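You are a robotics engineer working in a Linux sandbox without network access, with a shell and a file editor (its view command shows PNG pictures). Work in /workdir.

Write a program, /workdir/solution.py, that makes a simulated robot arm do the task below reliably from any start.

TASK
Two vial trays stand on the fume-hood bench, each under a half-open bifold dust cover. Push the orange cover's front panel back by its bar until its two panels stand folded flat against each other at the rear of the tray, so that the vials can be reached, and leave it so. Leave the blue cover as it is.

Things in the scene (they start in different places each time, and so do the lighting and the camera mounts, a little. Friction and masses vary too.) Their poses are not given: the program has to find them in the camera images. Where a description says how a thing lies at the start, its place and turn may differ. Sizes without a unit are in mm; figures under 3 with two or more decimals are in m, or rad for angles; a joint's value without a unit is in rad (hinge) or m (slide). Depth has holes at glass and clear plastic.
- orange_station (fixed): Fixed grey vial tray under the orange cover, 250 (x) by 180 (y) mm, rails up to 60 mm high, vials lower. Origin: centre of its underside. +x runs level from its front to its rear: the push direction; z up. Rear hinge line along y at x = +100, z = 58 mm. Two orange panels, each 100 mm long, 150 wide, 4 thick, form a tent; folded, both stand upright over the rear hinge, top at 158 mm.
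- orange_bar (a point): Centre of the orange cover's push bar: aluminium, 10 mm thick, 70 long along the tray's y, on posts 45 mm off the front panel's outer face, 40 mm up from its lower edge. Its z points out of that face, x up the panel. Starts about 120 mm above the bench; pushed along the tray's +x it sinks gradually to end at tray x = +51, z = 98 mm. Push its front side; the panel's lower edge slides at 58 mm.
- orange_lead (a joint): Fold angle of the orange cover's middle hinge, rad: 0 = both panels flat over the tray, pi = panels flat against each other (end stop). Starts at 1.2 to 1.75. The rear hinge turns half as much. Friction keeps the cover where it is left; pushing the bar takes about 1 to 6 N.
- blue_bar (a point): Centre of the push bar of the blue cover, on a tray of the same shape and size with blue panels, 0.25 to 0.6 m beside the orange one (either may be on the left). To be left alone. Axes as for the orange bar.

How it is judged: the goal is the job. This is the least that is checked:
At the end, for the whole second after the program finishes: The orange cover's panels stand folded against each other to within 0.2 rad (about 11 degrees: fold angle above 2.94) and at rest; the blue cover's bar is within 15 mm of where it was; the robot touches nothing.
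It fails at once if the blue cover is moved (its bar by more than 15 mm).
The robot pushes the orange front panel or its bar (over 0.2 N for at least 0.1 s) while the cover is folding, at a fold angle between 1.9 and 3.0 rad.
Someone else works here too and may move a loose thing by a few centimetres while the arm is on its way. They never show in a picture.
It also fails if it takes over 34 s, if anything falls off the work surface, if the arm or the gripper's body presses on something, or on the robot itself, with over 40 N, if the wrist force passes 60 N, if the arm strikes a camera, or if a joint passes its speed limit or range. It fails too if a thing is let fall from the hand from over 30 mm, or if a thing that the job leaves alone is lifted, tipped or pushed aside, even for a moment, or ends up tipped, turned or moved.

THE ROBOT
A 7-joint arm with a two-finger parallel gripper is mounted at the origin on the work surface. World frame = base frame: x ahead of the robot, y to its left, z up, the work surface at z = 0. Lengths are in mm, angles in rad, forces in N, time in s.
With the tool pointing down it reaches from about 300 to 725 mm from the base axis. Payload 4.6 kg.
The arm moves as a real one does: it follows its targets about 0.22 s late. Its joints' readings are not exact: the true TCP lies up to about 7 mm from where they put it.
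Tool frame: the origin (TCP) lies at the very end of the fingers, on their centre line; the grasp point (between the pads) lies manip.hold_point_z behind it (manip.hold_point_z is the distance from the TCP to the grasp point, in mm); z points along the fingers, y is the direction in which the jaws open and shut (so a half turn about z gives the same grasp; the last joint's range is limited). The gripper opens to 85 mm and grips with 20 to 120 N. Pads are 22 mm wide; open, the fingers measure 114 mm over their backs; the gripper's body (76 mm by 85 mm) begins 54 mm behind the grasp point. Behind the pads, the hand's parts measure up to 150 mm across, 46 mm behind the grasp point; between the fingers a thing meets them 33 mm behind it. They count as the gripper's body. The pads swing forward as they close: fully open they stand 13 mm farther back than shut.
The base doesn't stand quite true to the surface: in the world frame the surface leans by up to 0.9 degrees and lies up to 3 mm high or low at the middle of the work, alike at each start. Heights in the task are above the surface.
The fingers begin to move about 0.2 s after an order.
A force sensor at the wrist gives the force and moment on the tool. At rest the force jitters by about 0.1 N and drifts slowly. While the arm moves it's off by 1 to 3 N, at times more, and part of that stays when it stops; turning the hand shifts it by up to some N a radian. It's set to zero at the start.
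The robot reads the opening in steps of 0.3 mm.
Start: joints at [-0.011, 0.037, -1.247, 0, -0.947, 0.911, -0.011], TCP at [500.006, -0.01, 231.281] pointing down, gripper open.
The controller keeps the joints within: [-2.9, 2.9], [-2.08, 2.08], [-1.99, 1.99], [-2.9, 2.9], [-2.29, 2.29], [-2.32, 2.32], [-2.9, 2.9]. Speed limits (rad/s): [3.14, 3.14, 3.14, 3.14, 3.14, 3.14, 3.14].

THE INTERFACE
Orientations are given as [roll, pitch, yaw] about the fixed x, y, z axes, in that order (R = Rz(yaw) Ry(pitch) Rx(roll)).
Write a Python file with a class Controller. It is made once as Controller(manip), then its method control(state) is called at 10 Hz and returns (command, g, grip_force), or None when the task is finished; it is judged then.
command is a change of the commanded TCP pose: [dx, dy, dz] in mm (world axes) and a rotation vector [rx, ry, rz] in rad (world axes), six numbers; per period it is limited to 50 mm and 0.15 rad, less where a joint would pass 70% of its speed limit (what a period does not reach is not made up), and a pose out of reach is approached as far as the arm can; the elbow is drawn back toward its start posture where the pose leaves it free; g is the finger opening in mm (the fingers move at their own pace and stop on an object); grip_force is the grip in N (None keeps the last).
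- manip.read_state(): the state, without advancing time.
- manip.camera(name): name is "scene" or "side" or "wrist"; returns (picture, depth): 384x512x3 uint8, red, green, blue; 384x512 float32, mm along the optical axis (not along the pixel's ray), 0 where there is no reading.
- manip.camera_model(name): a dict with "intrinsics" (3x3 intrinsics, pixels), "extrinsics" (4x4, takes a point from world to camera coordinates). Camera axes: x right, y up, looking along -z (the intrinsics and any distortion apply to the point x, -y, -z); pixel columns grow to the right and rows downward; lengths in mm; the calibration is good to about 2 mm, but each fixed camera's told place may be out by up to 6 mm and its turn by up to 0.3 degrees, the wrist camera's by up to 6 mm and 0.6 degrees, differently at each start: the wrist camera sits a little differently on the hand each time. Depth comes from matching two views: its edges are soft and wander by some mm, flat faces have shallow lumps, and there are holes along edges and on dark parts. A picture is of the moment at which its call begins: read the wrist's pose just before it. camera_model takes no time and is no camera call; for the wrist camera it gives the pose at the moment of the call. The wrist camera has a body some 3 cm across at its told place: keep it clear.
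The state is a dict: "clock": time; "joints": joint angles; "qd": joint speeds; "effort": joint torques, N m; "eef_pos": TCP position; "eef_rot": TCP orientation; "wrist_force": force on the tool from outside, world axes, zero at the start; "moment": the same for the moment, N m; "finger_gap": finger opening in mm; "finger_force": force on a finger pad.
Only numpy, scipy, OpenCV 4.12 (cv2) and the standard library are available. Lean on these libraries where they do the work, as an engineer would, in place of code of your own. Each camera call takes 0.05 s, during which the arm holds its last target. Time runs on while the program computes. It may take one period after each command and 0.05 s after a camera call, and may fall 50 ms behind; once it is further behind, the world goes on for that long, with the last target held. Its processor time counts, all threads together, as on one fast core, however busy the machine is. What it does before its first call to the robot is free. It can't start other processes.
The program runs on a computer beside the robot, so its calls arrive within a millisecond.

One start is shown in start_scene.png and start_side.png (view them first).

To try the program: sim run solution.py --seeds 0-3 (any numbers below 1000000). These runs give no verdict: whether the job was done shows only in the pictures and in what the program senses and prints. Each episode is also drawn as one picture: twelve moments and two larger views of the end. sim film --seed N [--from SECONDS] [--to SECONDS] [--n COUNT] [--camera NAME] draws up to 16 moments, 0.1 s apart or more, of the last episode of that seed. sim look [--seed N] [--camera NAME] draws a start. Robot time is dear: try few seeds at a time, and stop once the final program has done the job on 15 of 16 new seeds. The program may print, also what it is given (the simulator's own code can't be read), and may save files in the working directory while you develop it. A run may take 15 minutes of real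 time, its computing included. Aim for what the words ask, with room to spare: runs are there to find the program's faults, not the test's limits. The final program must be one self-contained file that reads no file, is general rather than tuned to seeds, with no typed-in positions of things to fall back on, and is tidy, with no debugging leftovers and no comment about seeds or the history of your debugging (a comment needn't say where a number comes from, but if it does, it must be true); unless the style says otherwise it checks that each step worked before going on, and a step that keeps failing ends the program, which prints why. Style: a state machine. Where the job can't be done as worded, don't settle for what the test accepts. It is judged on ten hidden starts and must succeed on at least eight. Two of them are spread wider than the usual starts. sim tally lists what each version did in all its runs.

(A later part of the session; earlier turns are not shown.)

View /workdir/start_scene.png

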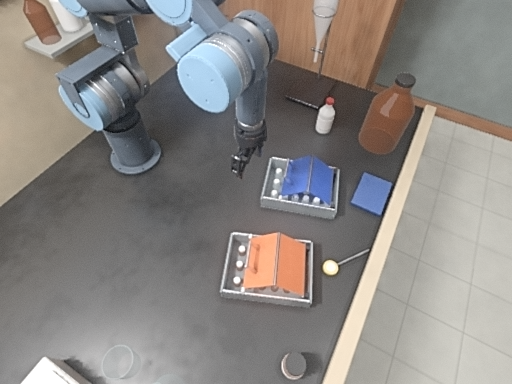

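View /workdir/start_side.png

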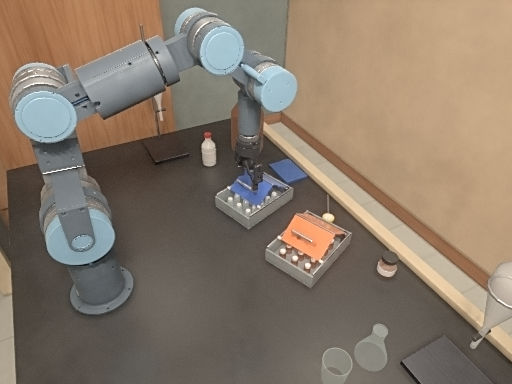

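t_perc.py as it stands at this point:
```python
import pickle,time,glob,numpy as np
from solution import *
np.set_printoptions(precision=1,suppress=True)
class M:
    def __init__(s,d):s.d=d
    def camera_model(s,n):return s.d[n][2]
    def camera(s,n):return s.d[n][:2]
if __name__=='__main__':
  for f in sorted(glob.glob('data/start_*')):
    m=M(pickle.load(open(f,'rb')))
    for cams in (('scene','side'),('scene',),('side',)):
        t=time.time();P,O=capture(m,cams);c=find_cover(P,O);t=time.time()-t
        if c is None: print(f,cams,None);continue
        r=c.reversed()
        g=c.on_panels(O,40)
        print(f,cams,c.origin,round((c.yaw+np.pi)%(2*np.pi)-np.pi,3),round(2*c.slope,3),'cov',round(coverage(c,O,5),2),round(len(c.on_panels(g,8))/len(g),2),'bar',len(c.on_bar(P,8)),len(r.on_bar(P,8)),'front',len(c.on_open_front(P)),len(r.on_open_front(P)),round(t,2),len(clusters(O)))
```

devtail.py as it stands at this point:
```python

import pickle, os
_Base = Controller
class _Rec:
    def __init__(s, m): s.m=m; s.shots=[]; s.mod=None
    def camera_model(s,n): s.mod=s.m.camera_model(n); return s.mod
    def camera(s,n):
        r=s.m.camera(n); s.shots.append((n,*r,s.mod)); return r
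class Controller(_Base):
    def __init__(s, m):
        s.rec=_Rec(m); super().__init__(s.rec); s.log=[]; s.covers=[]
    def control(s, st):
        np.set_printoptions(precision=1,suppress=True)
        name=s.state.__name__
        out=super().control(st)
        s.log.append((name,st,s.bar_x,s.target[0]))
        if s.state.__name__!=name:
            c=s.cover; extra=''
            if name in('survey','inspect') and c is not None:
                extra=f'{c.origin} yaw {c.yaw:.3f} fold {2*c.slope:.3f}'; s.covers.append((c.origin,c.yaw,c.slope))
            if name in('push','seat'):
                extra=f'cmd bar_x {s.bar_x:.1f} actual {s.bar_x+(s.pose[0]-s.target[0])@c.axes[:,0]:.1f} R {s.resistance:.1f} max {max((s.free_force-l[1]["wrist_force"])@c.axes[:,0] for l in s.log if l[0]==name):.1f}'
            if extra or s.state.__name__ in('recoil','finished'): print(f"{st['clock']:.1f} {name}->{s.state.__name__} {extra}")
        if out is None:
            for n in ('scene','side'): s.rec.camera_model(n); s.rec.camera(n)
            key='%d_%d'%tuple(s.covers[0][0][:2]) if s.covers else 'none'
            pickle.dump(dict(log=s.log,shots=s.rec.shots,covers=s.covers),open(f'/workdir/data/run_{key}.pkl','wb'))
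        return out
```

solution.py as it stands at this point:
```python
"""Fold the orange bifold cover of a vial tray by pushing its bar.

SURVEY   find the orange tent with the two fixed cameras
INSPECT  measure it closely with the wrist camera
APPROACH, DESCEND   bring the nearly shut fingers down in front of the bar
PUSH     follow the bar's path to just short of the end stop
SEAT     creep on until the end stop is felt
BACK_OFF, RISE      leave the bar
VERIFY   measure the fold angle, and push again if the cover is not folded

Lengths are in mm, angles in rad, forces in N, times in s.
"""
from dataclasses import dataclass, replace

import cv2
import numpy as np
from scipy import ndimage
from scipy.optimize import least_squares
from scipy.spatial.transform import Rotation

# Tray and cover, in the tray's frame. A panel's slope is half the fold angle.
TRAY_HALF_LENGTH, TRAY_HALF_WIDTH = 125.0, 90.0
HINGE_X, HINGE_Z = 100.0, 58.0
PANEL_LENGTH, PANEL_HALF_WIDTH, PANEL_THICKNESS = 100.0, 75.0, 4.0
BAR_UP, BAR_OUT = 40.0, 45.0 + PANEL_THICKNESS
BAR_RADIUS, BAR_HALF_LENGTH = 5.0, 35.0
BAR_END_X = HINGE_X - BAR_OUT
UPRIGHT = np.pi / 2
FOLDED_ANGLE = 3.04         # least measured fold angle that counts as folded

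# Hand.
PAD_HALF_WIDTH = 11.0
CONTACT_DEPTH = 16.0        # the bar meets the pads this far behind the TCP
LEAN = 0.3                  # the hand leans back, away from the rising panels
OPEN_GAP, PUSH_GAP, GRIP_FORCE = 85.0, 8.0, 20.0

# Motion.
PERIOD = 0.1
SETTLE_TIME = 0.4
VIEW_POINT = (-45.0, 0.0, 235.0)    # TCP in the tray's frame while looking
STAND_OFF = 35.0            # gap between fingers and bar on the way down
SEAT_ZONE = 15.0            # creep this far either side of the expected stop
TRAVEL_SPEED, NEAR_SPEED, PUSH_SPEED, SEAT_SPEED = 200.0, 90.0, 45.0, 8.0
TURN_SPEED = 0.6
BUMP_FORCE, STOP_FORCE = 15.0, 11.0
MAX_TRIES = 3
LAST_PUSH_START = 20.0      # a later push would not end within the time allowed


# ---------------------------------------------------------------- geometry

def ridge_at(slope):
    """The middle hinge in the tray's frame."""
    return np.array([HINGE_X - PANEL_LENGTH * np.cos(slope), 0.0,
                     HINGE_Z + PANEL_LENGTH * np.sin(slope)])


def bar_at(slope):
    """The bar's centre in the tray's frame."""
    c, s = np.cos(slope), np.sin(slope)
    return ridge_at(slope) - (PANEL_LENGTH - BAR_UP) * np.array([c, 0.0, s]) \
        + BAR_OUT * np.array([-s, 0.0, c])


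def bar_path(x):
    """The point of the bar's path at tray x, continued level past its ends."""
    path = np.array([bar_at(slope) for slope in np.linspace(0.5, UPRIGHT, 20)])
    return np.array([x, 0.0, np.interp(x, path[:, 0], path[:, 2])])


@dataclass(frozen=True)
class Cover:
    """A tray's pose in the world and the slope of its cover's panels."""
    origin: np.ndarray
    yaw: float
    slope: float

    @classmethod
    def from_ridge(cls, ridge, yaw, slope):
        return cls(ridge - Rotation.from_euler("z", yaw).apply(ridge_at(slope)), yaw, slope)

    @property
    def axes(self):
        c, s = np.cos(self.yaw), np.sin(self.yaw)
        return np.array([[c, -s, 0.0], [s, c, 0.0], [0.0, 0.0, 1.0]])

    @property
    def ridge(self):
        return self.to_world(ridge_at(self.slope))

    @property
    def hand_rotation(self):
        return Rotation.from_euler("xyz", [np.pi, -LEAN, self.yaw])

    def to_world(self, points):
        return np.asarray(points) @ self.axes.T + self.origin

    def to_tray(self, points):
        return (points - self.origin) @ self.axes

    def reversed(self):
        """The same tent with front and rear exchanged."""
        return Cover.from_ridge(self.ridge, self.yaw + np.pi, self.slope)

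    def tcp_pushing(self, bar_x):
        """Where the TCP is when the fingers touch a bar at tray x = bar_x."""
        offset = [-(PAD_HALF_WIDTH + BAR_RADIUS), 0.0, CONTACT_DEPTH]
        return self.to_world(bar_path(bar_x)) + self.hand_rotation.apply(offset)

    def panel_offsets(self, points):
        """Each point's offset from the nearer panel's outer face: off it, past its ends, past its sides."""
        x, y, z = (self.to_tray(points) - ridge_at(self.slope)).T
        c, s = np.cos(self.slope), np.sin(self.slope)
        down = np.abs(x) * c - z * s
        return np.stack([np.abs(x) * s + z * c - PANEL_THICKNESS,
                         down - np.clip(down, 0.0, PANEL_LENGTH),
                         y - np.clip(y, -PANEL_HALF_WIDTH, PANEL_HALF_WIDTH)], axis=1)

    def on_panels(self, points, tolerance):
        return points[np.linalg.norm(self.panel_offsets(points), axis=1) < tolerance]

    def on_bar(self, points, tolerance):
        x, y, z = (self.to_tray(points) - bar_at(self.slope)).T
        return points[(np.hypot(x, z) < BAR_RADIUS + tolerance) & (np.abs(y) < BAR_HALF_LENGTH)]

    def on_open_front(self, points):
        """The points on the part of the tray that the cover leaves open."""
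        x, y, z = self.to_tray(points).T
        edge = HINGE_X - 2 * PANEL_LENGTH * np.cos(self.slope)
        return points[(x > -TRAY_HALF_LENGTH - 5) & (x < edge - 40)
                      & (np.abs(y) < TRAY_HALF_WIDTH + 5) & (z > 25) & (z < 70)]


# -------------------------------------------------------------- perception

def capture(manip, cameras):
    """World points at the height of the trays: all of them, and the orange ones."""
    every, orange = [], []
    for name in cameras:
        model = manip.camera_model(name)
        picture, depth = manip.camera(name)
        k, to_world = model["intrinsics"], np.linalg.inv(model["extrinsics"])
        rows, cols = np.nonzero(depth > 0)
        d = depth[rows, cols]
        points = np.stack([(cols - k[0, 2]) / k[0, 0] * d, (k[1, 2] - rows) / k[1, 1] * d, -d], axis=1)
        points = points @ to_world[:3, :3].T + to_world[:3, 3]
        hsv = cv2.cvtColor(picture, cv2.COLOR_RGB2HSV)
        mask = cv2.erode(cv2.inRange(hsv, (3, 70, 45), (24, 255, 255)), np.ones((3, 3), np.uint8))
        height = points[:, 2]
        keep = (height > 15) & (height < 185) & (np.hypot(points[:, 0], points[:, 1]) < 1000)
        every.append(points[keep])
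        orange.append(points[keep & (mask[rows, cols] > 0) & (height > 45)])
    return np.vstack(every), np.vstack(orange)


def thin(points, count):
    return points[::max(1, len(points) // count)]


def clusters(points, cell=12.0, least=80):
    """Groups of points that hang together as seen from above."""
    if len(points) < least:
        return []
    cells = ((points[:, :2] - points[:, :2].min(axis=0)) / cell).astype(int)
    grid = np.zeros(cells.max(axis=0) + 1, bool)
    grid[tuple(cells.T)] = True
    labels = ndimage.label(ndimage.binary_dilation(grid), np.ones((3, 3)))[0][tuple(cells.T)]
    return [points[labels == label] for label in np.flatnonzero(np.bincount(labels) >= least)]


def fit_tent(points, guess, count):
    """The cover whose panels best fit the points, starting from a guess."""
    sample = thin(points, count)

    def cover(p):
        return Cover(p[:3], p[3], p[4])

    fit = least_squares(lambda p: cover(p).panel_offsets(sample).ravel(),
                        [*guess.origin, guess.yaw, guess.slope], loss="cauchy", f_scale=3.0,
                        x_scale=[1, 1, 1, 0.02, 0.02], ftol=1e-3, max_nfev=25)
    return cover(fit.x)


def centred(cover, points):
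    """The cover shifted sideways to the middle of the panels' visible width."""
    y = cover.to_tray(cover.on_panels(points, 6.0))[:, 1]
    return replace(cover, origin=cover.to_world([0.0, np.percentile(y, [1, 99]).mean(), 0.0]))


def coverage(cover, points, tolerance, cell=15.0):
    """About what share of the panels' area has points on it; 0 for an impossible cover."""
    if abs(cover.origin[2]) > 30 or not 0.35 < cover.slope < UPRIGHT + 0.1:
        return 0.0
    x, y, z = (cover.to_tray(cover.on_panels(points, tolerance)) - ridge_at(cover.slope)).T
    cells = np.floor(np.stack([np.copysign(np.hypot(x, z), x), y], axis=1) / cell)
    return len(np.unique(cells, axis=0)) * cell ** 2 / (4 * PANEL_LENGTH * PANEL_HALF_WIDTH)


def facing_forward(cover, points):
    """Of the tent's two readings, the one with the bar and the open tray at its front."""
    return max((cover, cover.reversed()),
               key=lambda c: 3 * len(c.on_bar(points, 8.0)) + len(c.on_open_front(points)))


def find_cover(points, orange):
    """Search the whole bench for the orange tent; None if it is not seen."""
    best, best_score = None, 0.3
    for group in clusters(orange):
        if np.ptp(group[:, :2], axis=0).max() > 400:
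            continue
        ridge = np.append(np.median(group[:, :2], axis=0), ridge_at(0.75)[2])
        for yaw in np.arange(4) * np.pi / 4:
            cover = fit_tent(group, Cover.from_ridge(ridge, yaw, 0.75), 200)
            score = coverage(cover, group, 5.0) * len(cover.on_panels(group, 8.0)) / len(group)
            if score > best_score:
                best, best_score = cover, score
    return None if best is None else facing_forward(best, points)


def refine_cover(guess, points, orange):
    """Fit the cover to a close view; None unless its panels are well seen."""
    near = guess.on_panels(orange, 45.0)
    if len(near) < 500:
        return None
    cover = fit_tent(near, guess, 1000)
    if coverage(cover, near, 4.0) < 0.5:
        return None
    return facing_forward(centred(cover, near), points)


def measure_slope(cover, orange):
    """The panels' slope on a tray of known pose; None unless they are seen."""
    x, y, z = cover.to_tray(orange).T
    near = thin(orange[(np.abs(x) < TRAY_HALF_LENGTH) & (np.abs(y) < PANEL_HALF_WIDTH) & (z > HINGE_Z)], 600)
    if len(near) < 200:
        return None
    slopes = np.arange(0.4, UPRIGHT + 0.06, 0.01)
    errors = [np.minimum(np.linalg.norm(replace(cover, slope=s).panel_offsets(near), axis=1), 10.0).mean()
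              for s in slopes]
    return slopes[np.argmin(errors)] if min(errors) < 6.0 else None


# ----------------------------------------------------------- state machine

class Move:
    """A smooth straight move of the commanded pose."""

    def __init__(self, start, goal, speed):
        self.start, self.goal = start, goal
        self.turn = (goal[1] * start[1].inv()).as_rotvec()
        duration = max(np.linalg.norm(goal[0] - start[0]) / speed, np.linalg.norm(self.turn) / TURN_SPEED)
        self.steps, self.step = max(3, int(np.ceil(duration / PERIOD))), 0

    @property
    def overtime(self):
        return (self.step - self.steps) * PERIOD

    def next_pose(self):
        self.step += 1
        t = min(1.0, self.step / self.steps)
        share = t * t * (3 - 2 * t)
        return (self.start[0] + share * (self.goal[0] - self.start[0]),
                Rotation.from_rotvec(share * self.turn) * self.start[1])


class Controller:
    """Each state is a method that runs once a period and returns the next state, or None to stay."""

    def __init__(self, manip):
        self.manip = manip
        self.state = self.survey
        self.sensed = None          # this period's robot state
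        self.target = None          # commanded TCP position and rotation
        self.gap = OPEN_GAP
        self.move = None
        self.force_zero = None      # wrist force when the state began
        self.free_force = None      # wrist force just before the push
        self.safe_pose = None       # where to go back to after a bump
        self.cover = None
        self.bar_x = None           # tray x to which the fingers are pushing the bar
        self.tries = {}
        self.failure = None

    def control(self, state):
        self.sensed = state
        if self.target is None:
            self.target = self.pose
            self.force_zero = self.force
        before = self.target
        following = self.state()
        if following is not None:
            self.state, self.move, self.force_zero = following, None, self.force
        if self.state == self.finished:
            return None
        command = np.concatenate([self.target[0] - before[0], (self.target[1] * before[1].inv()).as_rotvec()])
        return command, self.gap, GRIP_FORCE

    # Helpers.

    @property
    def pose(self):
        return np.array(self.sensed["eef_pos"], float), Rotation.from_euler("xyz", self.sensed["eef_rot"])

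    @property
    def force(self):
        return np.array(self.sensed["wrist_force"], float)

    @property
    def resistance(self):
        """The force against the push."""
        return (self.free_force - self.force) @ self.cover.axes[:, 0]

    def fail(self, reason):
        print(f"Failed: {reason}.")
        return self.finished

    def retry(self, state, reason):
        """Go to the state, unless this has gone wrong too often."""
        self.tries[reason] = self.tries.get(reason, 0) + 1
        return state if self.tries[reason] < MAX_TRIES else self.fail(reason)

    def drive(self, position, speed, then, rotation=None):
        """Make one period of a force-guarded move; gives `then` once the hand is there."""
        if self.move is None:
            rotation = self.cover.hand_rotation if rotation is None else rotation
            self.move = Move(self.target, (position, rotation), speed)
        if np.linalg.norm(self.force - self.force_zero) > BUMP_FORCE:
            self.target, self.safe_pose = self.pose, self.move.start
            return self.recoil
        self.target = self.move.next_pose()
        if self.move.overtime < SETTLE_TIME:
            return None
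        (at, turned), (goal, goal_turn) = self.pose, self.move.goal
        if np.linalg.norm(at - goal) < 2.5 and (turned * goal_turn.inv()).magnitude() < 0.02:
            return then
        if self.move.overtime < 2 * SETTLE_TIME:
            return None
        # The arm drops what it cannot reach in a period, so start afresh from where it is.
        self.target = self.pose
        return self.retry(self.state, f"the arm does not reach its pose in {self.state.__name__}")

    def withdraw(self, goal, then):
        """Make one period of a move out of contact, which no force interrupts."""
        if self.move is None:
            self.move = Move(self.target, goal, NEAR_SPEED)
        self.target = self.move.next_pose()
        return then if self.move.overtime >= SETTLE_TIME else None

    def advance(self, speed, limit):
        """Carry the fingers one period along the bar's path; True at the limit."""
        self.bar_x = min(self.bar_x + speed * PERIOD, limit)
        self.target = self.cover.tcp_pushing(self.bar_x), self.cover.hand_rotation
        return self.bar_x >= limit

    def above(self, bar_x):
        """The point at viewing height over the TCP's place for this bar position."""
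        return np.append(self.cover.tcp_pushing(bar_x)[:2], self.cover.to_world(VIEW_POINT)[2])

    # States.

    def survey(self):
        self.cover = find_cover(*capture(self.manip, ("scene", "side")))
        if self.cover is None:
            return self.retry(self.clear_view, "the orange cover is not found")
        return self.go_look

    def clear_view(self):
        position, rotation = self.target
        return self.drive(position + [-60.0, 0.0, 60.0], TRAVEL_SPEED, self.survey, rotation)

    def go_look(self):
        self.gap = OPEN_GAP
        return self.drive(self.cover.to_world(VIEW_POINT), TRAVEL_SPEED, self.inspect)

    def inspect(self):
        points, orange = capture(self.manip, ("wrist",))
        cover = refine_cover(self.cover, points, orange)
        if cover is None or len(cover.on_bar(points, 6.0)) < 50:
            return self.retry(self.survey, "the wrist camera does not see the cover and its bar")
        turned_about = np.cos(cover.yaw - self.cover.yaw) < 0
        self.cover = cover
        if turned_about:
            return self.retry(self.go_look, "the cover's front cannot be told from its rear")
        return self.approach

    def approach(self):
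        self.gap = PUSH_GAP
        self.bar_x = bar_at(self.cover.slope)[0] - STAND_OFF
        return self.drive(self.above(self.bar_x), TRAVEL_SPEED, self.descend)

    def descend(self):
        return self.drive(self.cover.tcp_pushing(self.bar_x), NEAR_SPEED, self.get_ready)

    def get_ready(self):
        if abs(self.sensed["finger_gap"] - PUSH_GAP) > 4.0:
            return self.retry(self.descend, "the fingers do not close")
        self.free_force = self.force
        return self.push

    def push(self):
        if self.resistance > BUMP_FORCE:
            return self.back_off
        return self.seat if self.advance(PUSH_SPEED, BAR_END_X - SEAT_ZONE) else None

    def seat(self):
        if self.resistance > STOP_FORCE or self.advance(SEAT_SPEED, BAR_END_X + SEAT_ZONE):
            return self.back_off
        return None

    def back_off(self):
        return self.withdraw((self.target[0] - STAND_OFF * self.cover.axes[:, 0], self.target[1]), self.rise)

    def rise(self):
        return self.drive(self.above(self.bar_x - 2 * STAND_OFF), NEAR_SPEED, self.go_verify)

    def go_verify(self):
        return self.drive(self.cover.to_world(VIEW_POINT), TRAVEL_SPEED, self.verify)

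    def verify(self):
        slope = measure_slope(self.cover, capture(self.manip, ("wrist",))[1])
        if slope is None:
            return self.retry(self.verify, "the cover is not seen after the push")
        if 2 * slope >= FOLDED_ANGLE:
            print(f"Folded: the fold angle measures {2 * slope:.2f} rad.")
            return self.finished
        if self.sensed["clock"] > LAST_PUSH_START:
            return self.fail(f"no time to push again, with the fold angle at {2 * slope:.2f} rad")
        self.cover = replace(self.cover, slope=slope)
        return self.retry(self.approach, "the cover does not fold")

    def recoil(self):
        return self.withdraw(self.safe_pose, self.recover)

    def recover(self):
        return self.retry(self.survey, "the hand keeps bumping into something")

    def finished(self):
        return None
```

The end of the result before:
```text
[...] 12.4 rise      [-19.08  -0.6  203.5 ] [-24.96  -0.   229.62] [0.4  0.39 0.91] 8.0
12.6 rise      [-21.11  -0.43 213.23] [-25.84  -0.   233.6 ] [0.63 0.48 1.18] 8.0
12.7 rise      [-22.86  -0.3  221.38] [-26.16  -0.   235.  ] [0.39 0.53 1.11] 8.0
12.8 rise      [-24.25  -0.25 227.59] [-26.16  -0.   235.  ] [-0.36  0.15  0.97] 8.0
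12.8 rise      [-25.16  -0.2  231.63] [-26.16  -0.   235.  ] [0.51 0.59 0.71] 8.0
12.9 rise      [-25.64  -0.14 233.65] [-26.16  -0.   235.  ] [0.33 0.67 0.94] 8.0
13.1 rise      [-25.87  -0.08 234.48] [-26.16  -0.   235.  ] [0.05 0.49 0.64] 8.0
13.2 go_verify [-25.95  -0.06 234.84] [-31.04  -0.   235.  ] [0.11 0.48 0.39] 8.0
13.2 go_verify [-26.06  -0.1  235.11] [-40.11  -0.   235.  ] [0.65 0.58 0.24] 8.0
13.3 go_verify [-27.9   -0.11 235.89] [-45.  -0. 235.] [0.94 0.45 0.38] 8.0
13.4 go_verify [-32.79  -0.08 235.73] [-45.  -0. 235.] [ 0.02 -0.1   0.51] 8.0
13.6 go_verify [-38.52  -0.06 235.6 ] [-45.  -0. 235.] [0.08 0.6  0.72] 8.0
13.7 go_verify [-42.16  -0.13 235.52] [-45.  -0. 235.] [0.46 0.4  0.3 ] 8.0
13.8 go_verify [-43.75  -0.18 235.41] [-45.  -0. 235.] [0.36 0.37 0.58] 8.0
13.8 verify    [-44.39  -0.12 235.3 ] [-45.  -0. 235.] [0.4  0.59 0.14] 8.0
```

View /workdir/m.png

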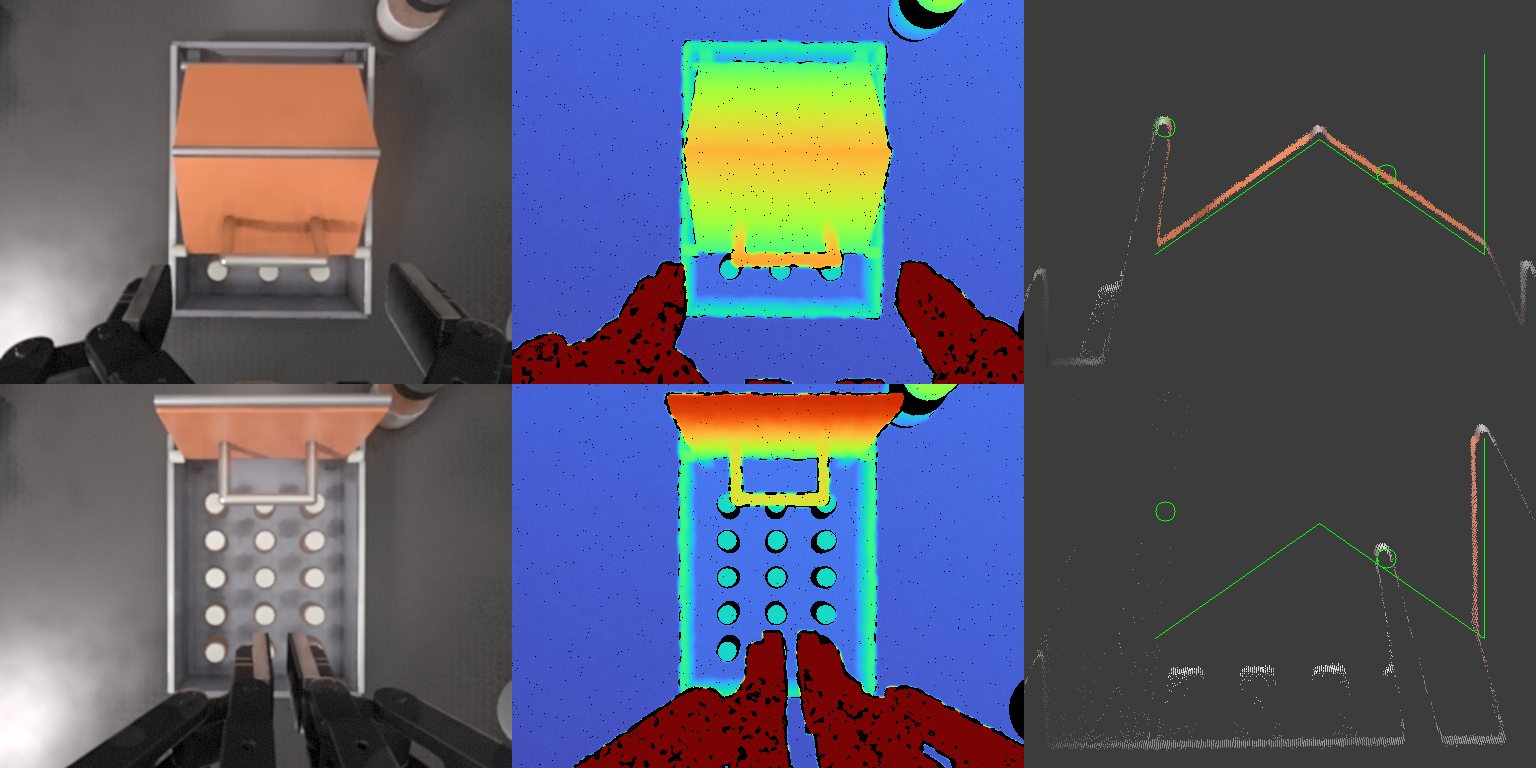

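```bash
cd /workdir; python3 - <<'E'
s=open('solution.py').read()
s=s.replace("200.0, 90.0, 45.0, 8.0","200.0, 90.0, 45.0, 7.0")
s=s.replace('''        if self.resistance > BUMP_FORCE:
            return self.back_off
''','''        if self.resistance > BUMP_FORCE:
            return self.let_go()
''').replace('''BAR_END_X + SEAT_ZONE):
            return self.back_off
''','''BAR_END_X + SEAT_ZONE):
            return self.let_go()
''').replace('''    def above(self''','''    def let_go(self):
        """End the push: give up the lead that the commanded pose has over the arm."""
        self.target = self.pose[0], self.target[1]
        return self.back_off

    def above(self''')
open('solution.py','w').write(s)
s=open('devtail.py').read()
s=s.replace("        if out is None:\n","        if out is None:\n            q=np.array([l[1]['joints'] for l in s.log]); print('joint margin',np.round(100*(np.array([2.9,2.08,1.99,2.9,2.29,2.32,2.9])-abs(q).max(0))))\n")
open('devtail.py','w').write(s)
E
cat solution.py devtail.py > dev.py; sim run dev.py --seeds 2,4,6
```

```text
seed 2: ran (15.0 s)
  peaks (forces smoothed over 0.04 s; joint_speed as a share of its limit): {'wrist_N': 18.74, 'joint_speed': 0.4}
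  printed:
    0.0 survey->go_look [482.6  78.8  -0.6] yaw -0.292 fold 1.529
    1.3 inspect->approach [483.1  67.7   2.6] yaw -0.281 fold 1.562
    6.8 push->seat cmd bar_x 36.0 actual 24.5 R 1.7 max 3.3
    9.8 seat->back_off cmd bar_x 55.6 actual 55.6 R 13.6 max 13.6
    Folded: the fold angle measures 3.14 rad.
    13.6 verify->finished 
    joint margin [243. 148.   1. 269. 102. 141. 214.]
seed 4: ran (15.0 s)
  peaks (forces smoothed over 0.04 s; joint_speed as a share of its limit): {'wrist_N': 21.13, 'joint_speed': 0.42}
  printed:
    0.0 survey->go_look [595.  183.1   0.8] yaw -0.732 fold 1.552
    2.0 inspect->approach [606.3 177.6   4.4] yaw -0.707 fold 1.497
    7.5 push->seat cmd bar_x 36.0 actual 26.5 R 2.0 max 3.6
    9.8 seat->back_off cmd bar_x 50.7 actual 50.7 R 15.7 max 15.7
    Folded: the fold angle measures 3.14 rad.
    13.6 verify->finished 
    joint margin [225. 171.  59. 260. 134. 141. 153.]
seed 6: ran (15.5 s)
  peaks (forces smoothed over 0.04 s; joint_speed as a share of its limit): {'wrist_N': 20.89, 'joint_speed': 0.31}
  printed:
    0.0 survey->go_look [523.3 288.4   5. ] yaw -0.294 fold 1.292
    2.2 inspect->approach [525.1 283.6  11.2] yaw -0.286 fold 1.269
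    8.0 push->seat cmd bar_x 36.0 actual 23.8 R 1.7 max 3.8
    10.2 seat->back_off cmd bar_x 51.4 actual 51.4 R 15.3 max 15.3
    Folded: the fold angle measures 3.12 rad.
    14.1 verify->finished 
    joint margin [203. 187.  36. 262. 133. 141. 172.]
seed 2 drawn, picture: /workdir/pics/film_10_2.png
seed 4 drawn, picture: /workdir/pics/film_10_4.png
seed 6 drawn, picture: /workdir/pics/film_10_6.png
3 run
```

```bash
cd /workdir; cat > kin.py <<'E'
import pickle,glob,numpy as np
from scipy.spatial.transform import Rotation as R
from scipy.optimize import least_squares
np.set_printoptions(precision=3,suppress=True,linewidth=150)
Q=[];P=[];M=[]
for f in glob.glob('data/run_*'):
    d=pickle.load(open(f,'rb'))
    for i,(n,st,_,_) in enumerate(d['log']):
        Q.append(st['joints']);P.append(st['eef_pos']);M.append(R.from_euler('xyz',st['eef_rot']).as_matrix())
        if '482' in f and i%6==0: print(n,st['joints'],st['eef_pos'])
Q,P,M=map(np.array,(Q,P,M))
def res(p):
    W=P-p[0]*M[:,:,2]; d=np.linalg.norm(W-[0,0,p[1]],axis=1)
    return d-np.sqrt(p[2]**2+p[3]**2+2*p[2]*p[3]*np.cos(Q[:,2]+p[4]))
f=least_squares(res,[350,300,400,300,0]);print(f.x,np.std(f.fun))
E
python3 kin.py
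```

View /workdir/pics/film_10_2.png

```text
survey [-0.011  0.037 -1.247  0.    -0.947  0.911 -0.011] [499.807   0.027 231.05 ]
go_look [ 0.108 -0.171 -1.436 -0.041 -1.003  0.762  0.213] [476.721  37.742 233.608]
inspect [ 0.396 -0.438 -1.673 -0.188 -1.076  0.595  0.643] [440.259  91.191 234.82 ]
approach [ 0.459 -0.555 -1.738 -0.204 -1.146  0.586  0.686] [400.052  93.325 237.698]
descend [ 0.47  -0.577 -1.756 -0.207 -1.157  0.578  0.694] [393.424  93.553 234.712]
descend [ 0.469 -0.596 -1.892 -0.204 -1.147  0.474  0.717] [393.602  93.835 178.246]
descend [ 0.471 -0.528 -1.973 -0.204 -1.242  0.233  0.751] [393.704  94.145 112.141]
push [ 0.473 -0.507 -1.976 -0.206 -1.268  0.186  0.756] [393.411  93.721 103.023]
push [ 0.423 -0.45  -1.937 -0.195 -1.231  0.194  0.71 ] [414.448  87.526 103.579]
push [ 0.368 -0.376 -1.891 -0.183 -1.184  0.205  0.661] [439.96   80.071 101.676]
push [ 0.319 -0.299 -1.846 -0.173 -1.136  0.212  0.618] [466.287  72.505  96.671]
push [ 0.277 -0.222 -1.802 -0.163 -1.083  0.224  0.581] [492.287  65.083  89.884]
seat [ 0.252 -0.176 -1.778 -0.158 -1.04   0.242  0.559] [508.857  60.28   84.982]
seat [ 0.246 -0.168 -1.777 -0.156 -1.017  0.257  0.553] [513.065  59.046  83.651]
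seat [ 0.24  -0.16  -1.776 -0.155 -0.996  0.271  0.548] [517.08   57.854  82.366]
seat [ 0.234 -0.152 -1.774 -0.154 -0.977  0.283  0.543] [521.246  56.701  81.216]
seat [ 0.229 -0.145 -1.771 -0.152 -0.96   0.298  0.538] [524.081  55.796  80.477]
back_off [ 0.264 -0.225 -1.837 -0.161 -0.989  0.284  0.573] [499.405  63.111  81.156]
rise [ 0.278 -0.254 -1.857 -0.164 -1.006  0.28   0.585] [489.939  65.525  82.507]
rise [ 0.293 -0.311 -1.789 -0.164 -1.057  0.353  0.58 ] [480.627  68.308 132.87 ]
rise [ 0.318 -0.365 -1.67  -0.168 -1.104  0.481  0.576] [465.948  72.887 206.143]
rise [ 0.329 -0.38  -1.616 -0.171 -1.109  0.547  0.574] [459.076  74.376 236.913]
go_verify [ 0.36  -0.429 -1.649 -0.179 -1.122  0.553  0.6  ] [443.154  79.373 238.162]
[401.053 234.281 424.9   424.896  -0.172] 4.291754193989511
```

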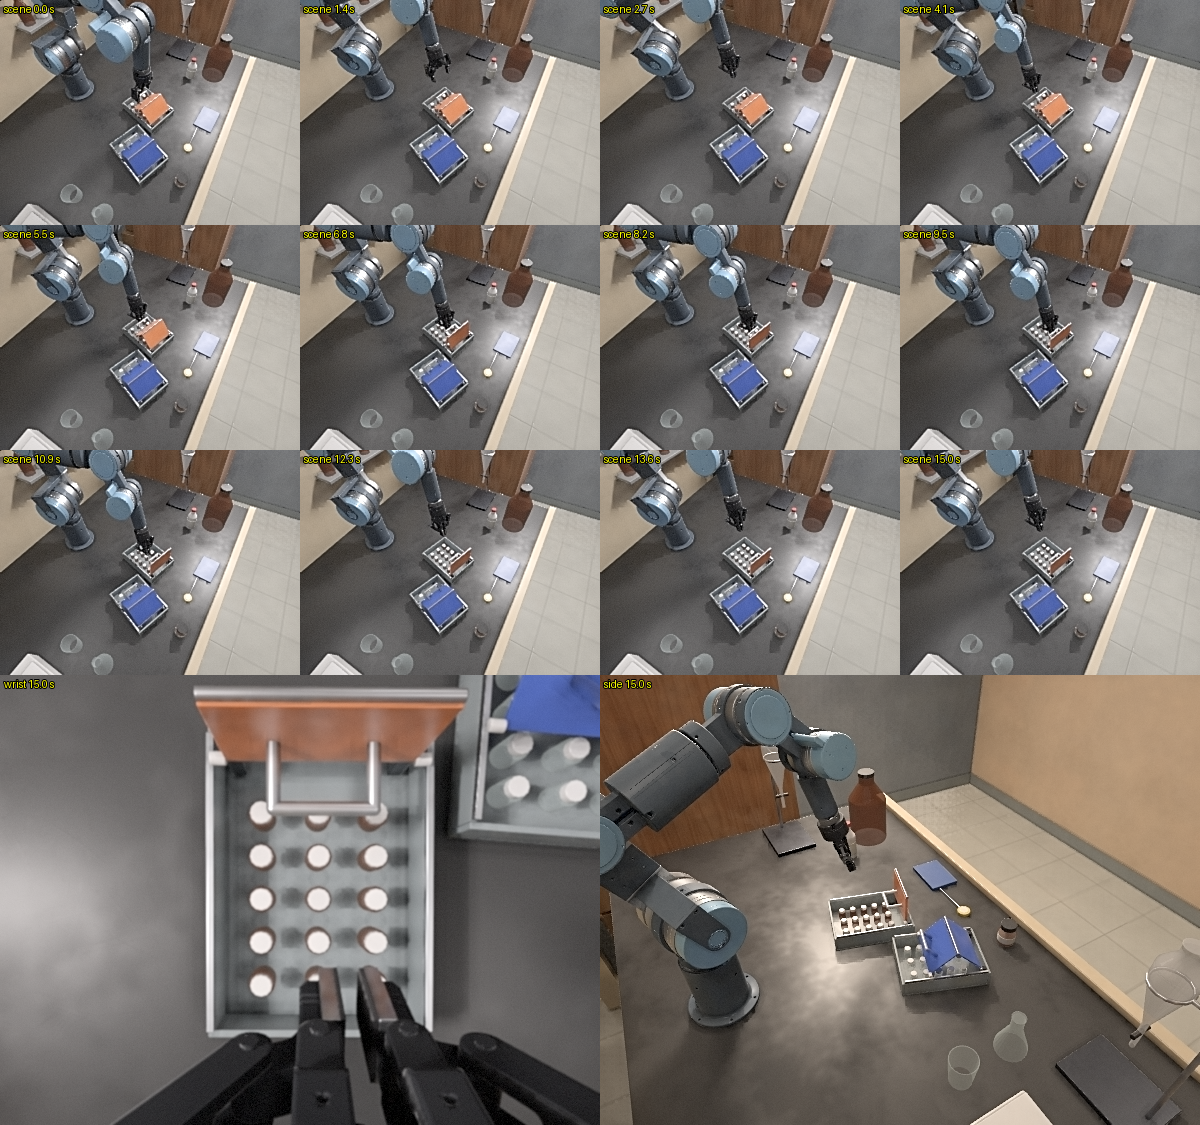

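```bash
cd /workdir; python3 - <<'E'
s=open('solution.py').read()
def rep(a,b):
    global s
    assert s.count(a)==1,a
    s=s.replace(a,b)
rep("CONTACT_DEPTH = 16.0 ","CONTACT_DEPTH = 18.0 ")
rep("LEAN = 0.3                  # the hand leans back, away from the rising panels\n",
"""VIEW_LEAN = 0.3             # leaning back this far points the wrist camera straight down
# Leaning back gains reach for a far tray but would cramp the elbow at a near one.
TRAY_DISTANCES, PUSH_LEANS = (500.0, 640.0), (0.0, 0.3)
""")
rep('''    @property
    def hand_rotation(self):
        return Rotation.from_euler("xyz", [np.pi, -LEAN, self.yaw])

''','')
rep('''    def tcp_pushing(self, bar_x):
        """Where the TCP is when the fingers touch a bar at tray x = bar_x."""
        offset = [-(PAD_HALF_WIDTH + BAR_RADIUS), 0.0, CONTACT_DEPTH]
        return self.to_world(bar_path(bar_x)) + self.hand_rotation.apply(offset)
''','''    def hand_rotation(self, lean):
        """Fingers down, jaws along the bar, the hand leaning back from the cover."""
        return Rotation.from_euler("xyz", [np.pi, -lean, self.yaw])

    def view_pose(self):
        return self.to_world(VIEW_POINT), self.hand_rotation(VIEW_LEAN)

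    def push_pose(self, bar_x):
        """The TCP's pose when the fingers touch a bar at tray x = bar_x."""
        rotation = self.hand_rotation(np.interp(np.hypot(*self.origin[:2]), TRAY_DISTANCES, PUSH_LEANS))
        offset = rotation.apply([-(PAD_HALF_WIDTH + BAR_RADIUS), 0.0, CONTACT_DEPTH])
        return self.to_world(bar_path(bar_x)) + offset, rotation

    def raised(self, pose):
        """The pose lifted to viewing height, clear of both covers."""
        return np.append(pose[0][:2], self.origin[2] + VIEW_POINT[2]), pose[1]
''')
rep("def drive(self, position, speed, then, rotation=None):","def drive(self, goal, speed, then):")
rep('''            rotation = self.cover.hand_rotation if rotation is None else rotation
            self.move = Move(self.target, (position, rotation), speed)
''','''            self.move = Move(self.target, goal, speed)
''')
rep('''        (at, turned), (goal, goal_turn) = self.pose, self.move.goal
        if np.linalg.norm(at - goal) < 2.5 and (turned * goal_turn.inv()).magnitude() < 0.02:
''','''        shift, turn = np.split(pose_change(self.pose, self.move.goal), 2)
        if np.linalg.norm(shift) < 2.5 and np.linalg.norm(turn) < 0.02:
''')
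rep("self.cover.tcp_pushing(self.bar_x), self.cover.hand_rotation","self.cover.push_pose(self.bar_x)")
rep('''    def above(self, bar_x):
        """The point at viewing height over the TCP's place for this bar position."""
        return np.append(self.cover.tcp_pushing(bar_x)[:2], self.cover.to_world(VIEW_POINT)[2])

''','')
rep("self.drive(position + [-60.0, 0.0, 60.0], TRAVEL_SPEED, self.survey, rotation)","self.drive((position + CLEAR_VIEW_STEP, rotation), TRAVEL_SPEED, self.survey)")
rep("STAND_OFF = 35.0 ","CLEAR_VIEW_STEP = (-60.0, 0.0, 60.0)    # moves the arm out of the fixed cameras' way\nSTAND_OFF = 35.0 ")
s=s.replace("self.drive(self.cover.to_world(VIEW_POINT),","self.drive(self.cover.view_pose(),")
rep("self.above(self.bar_x)","self.cover.raised(self.cover.push_pose(self.bar_x))")
rep("self.cover.tcp_pushing(self.bar_x)","self.cover.push_pose(self.bar_x)")
rep("self.above(self.bar_x - 2 * STAND_OFF)","self.cover.raised(self.target)")
rep('''        command = np.concatenate([self.target[0] - before[0], (self.target[1] * before[1].inv()).as_rotvec()])
        return command, self.gap''','''        return pose_change(before, self.target), self.gap''')
rep('''class Move:''','''def pose_change(start, goal):
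    """The shift and the rotation vector that take one (position, rotation) pose to another."""
    return np.concatenate([goal[0] - start[0], (goal[1] * start[1].inv()).as_rotvec()])


class Move:''')
rep('''        self.turn = (goal[1] * start[1].inv()).as_rotvec()
        duration = max(np.linalg.norm(goal[0] - start[0]) / speed,''','''        self.shift, self.turn = np.split(pose_change(start, goal), 2)
        duration = max(np.linalg.norm(self.shift) / speed,''')
rep('''        return (self.start[0] + share * (self.goal[0] - self.start[0]),
                Rotation.from_rotvec(share * self.turn) * self.start[1])''','''        return self.start[0] + share * self.shift, Rotation.from_rotvec(share * self.turn) * self.start[1]''')
# the wrist view must lie near the coarse estimate, so the ridge helper is only needed to reverse a tent
open('solution.py','w').write(s)
E
cat solution.py devtail.py > dev.py; sim run dev.py --seeds 2,5
cat > t_wrist.py <<'E'
from t_perc import *
for f in sorted(glob.glob('data/run_*')):
    d=pickle.load(open(f,'rb'))
    w=[s for s in d['shots'] if s[0]=='wrist']
    g=Cover(*d['covers'][0])
    P,O=capture(M({'wrist':w[0][1:]}),['wrist']);c=refine_cover(g,P,O)
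    P2,O2=capture(M({'wrist':w[-1][1:]}),['wrist'])
    hs=cv2.cvtColor(w[0][1][90:130,230:300],cv2.COLOR_RGB2HSV).reshape(-1,3);h2=cv2.cvtColor(w[0][1][170:200,230:300],cv2.COLOR_RGB2HSV).reshape(-1,3);h3=cv2.cvtColor(w[-1][1][30:50,230:300],cv2.COLOR_RGB2HSV).reshape(-1,3)
    print(f,'cov %.2f'%coverage(c,O,4),'bar',len(c.on_bar(P,6)),len(c.reversed().on_bar(P,6)),'pre %.2f/%.2f'%(2*c.slope,2*measure_slope(c,O)),'post %.2f'%(2*measure_slope(c,O2)),len(O2),np.median(hs,0),np.median(h2,0),np.median(h3,0))
E
python3 t_wrist.py
```

```text
seed 2: ran (15.5 s)
  peaks (forces smoothed over 0.04 s; joint_speed as a share of its limit): {'wrist_N': 16.03, 'joint_speed': 0.4}
  printed:
    0.0 survey->go_look [482.6  78.8  -0.6] yaw -0.292 fold 1.529
    1.3 inspect->approach [483.1  67.7   2.6] yaw -0.281 fold 1.562
    7.0 push->seat cmd bar_x 36.0 actual 24.6 R 1.6 max 3.0
    9.9 seat->back_off cmd bar_x 55.6 actual 55.6 R 12.1 max 12.1
    Folded: the fold angle measures 3.14 rad.
    14.1 verify->finished 
    joint margin [250. 163.  22. 271. 118. 141. 225.]
seed 5: ran (14.27 s, 0.07 s of it while the program computed)
  peaks (forces smoothed over 0.04 s; joint_speed as a share of its limit): {'wrist_N': 19.44, 'joint_speed': 0.23}
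  printed:
    0.0 survey->go_look [ 563.7 -235.4   -1.7] yaw 0.054 fold 1.752
    1.9 inspect->approach [ 572.  -242.6    2.7] yaw 0.040 fold 1.753
    7.2 push->seat cmd bar_x 36.0 actual 23.7 R 2.2 max 3.1
    8.9 seat->back_off cmd bar_x 47.2 actual 47.2 R 14.8 max 14.8
    Folded: the fold angle measures 3.14 rad.
    12.8 verify->finished 
    joint margin [228. 181.  32. 272. 134. 141. 222.]
seed 2 drawn, picture: /workdir/pics/film_12_2.png
seed 5 drawn, picture: /workdir/pics/film_12_5.png
2 run
data/run_482_78.pkl cov 1.19 bar 1189 0 pre 1.56/1.56 post 3.14 9589 [ 11. 151. 206.] [ 11. 152. 208.] [  9. 113. 152.]
data/run_523_288.pkl cov 1.16 bar 1282 0 pre 1.27/1.28 post 3.12 9605 [ 11. 154. 184.] [ 10. 137. 249.] [  9. 124. 176.]
data/run_563_-235.pkl cov 1.13 bar 1164 0 pre 1.75/1.76 post 3.14 9836 [  9. 149. 198.] [  9. 156. 212.] [  8. 131. 213.]
data/run_594_183.pkl cov 1.07 bar 1229 0 pre 1.50/1.50 post 3.14 9781 [  9. 145. 203.] [  9. 156. 216.] [  8. 129. 214.]
data/run_628_-194.pkl cov 1.19 bar 1269 0 pre 1.21/1.22 post 3.12 9808 [ 10. 152. 207.] [ 10. 148. 230.] [  9. 127. 203.]
```

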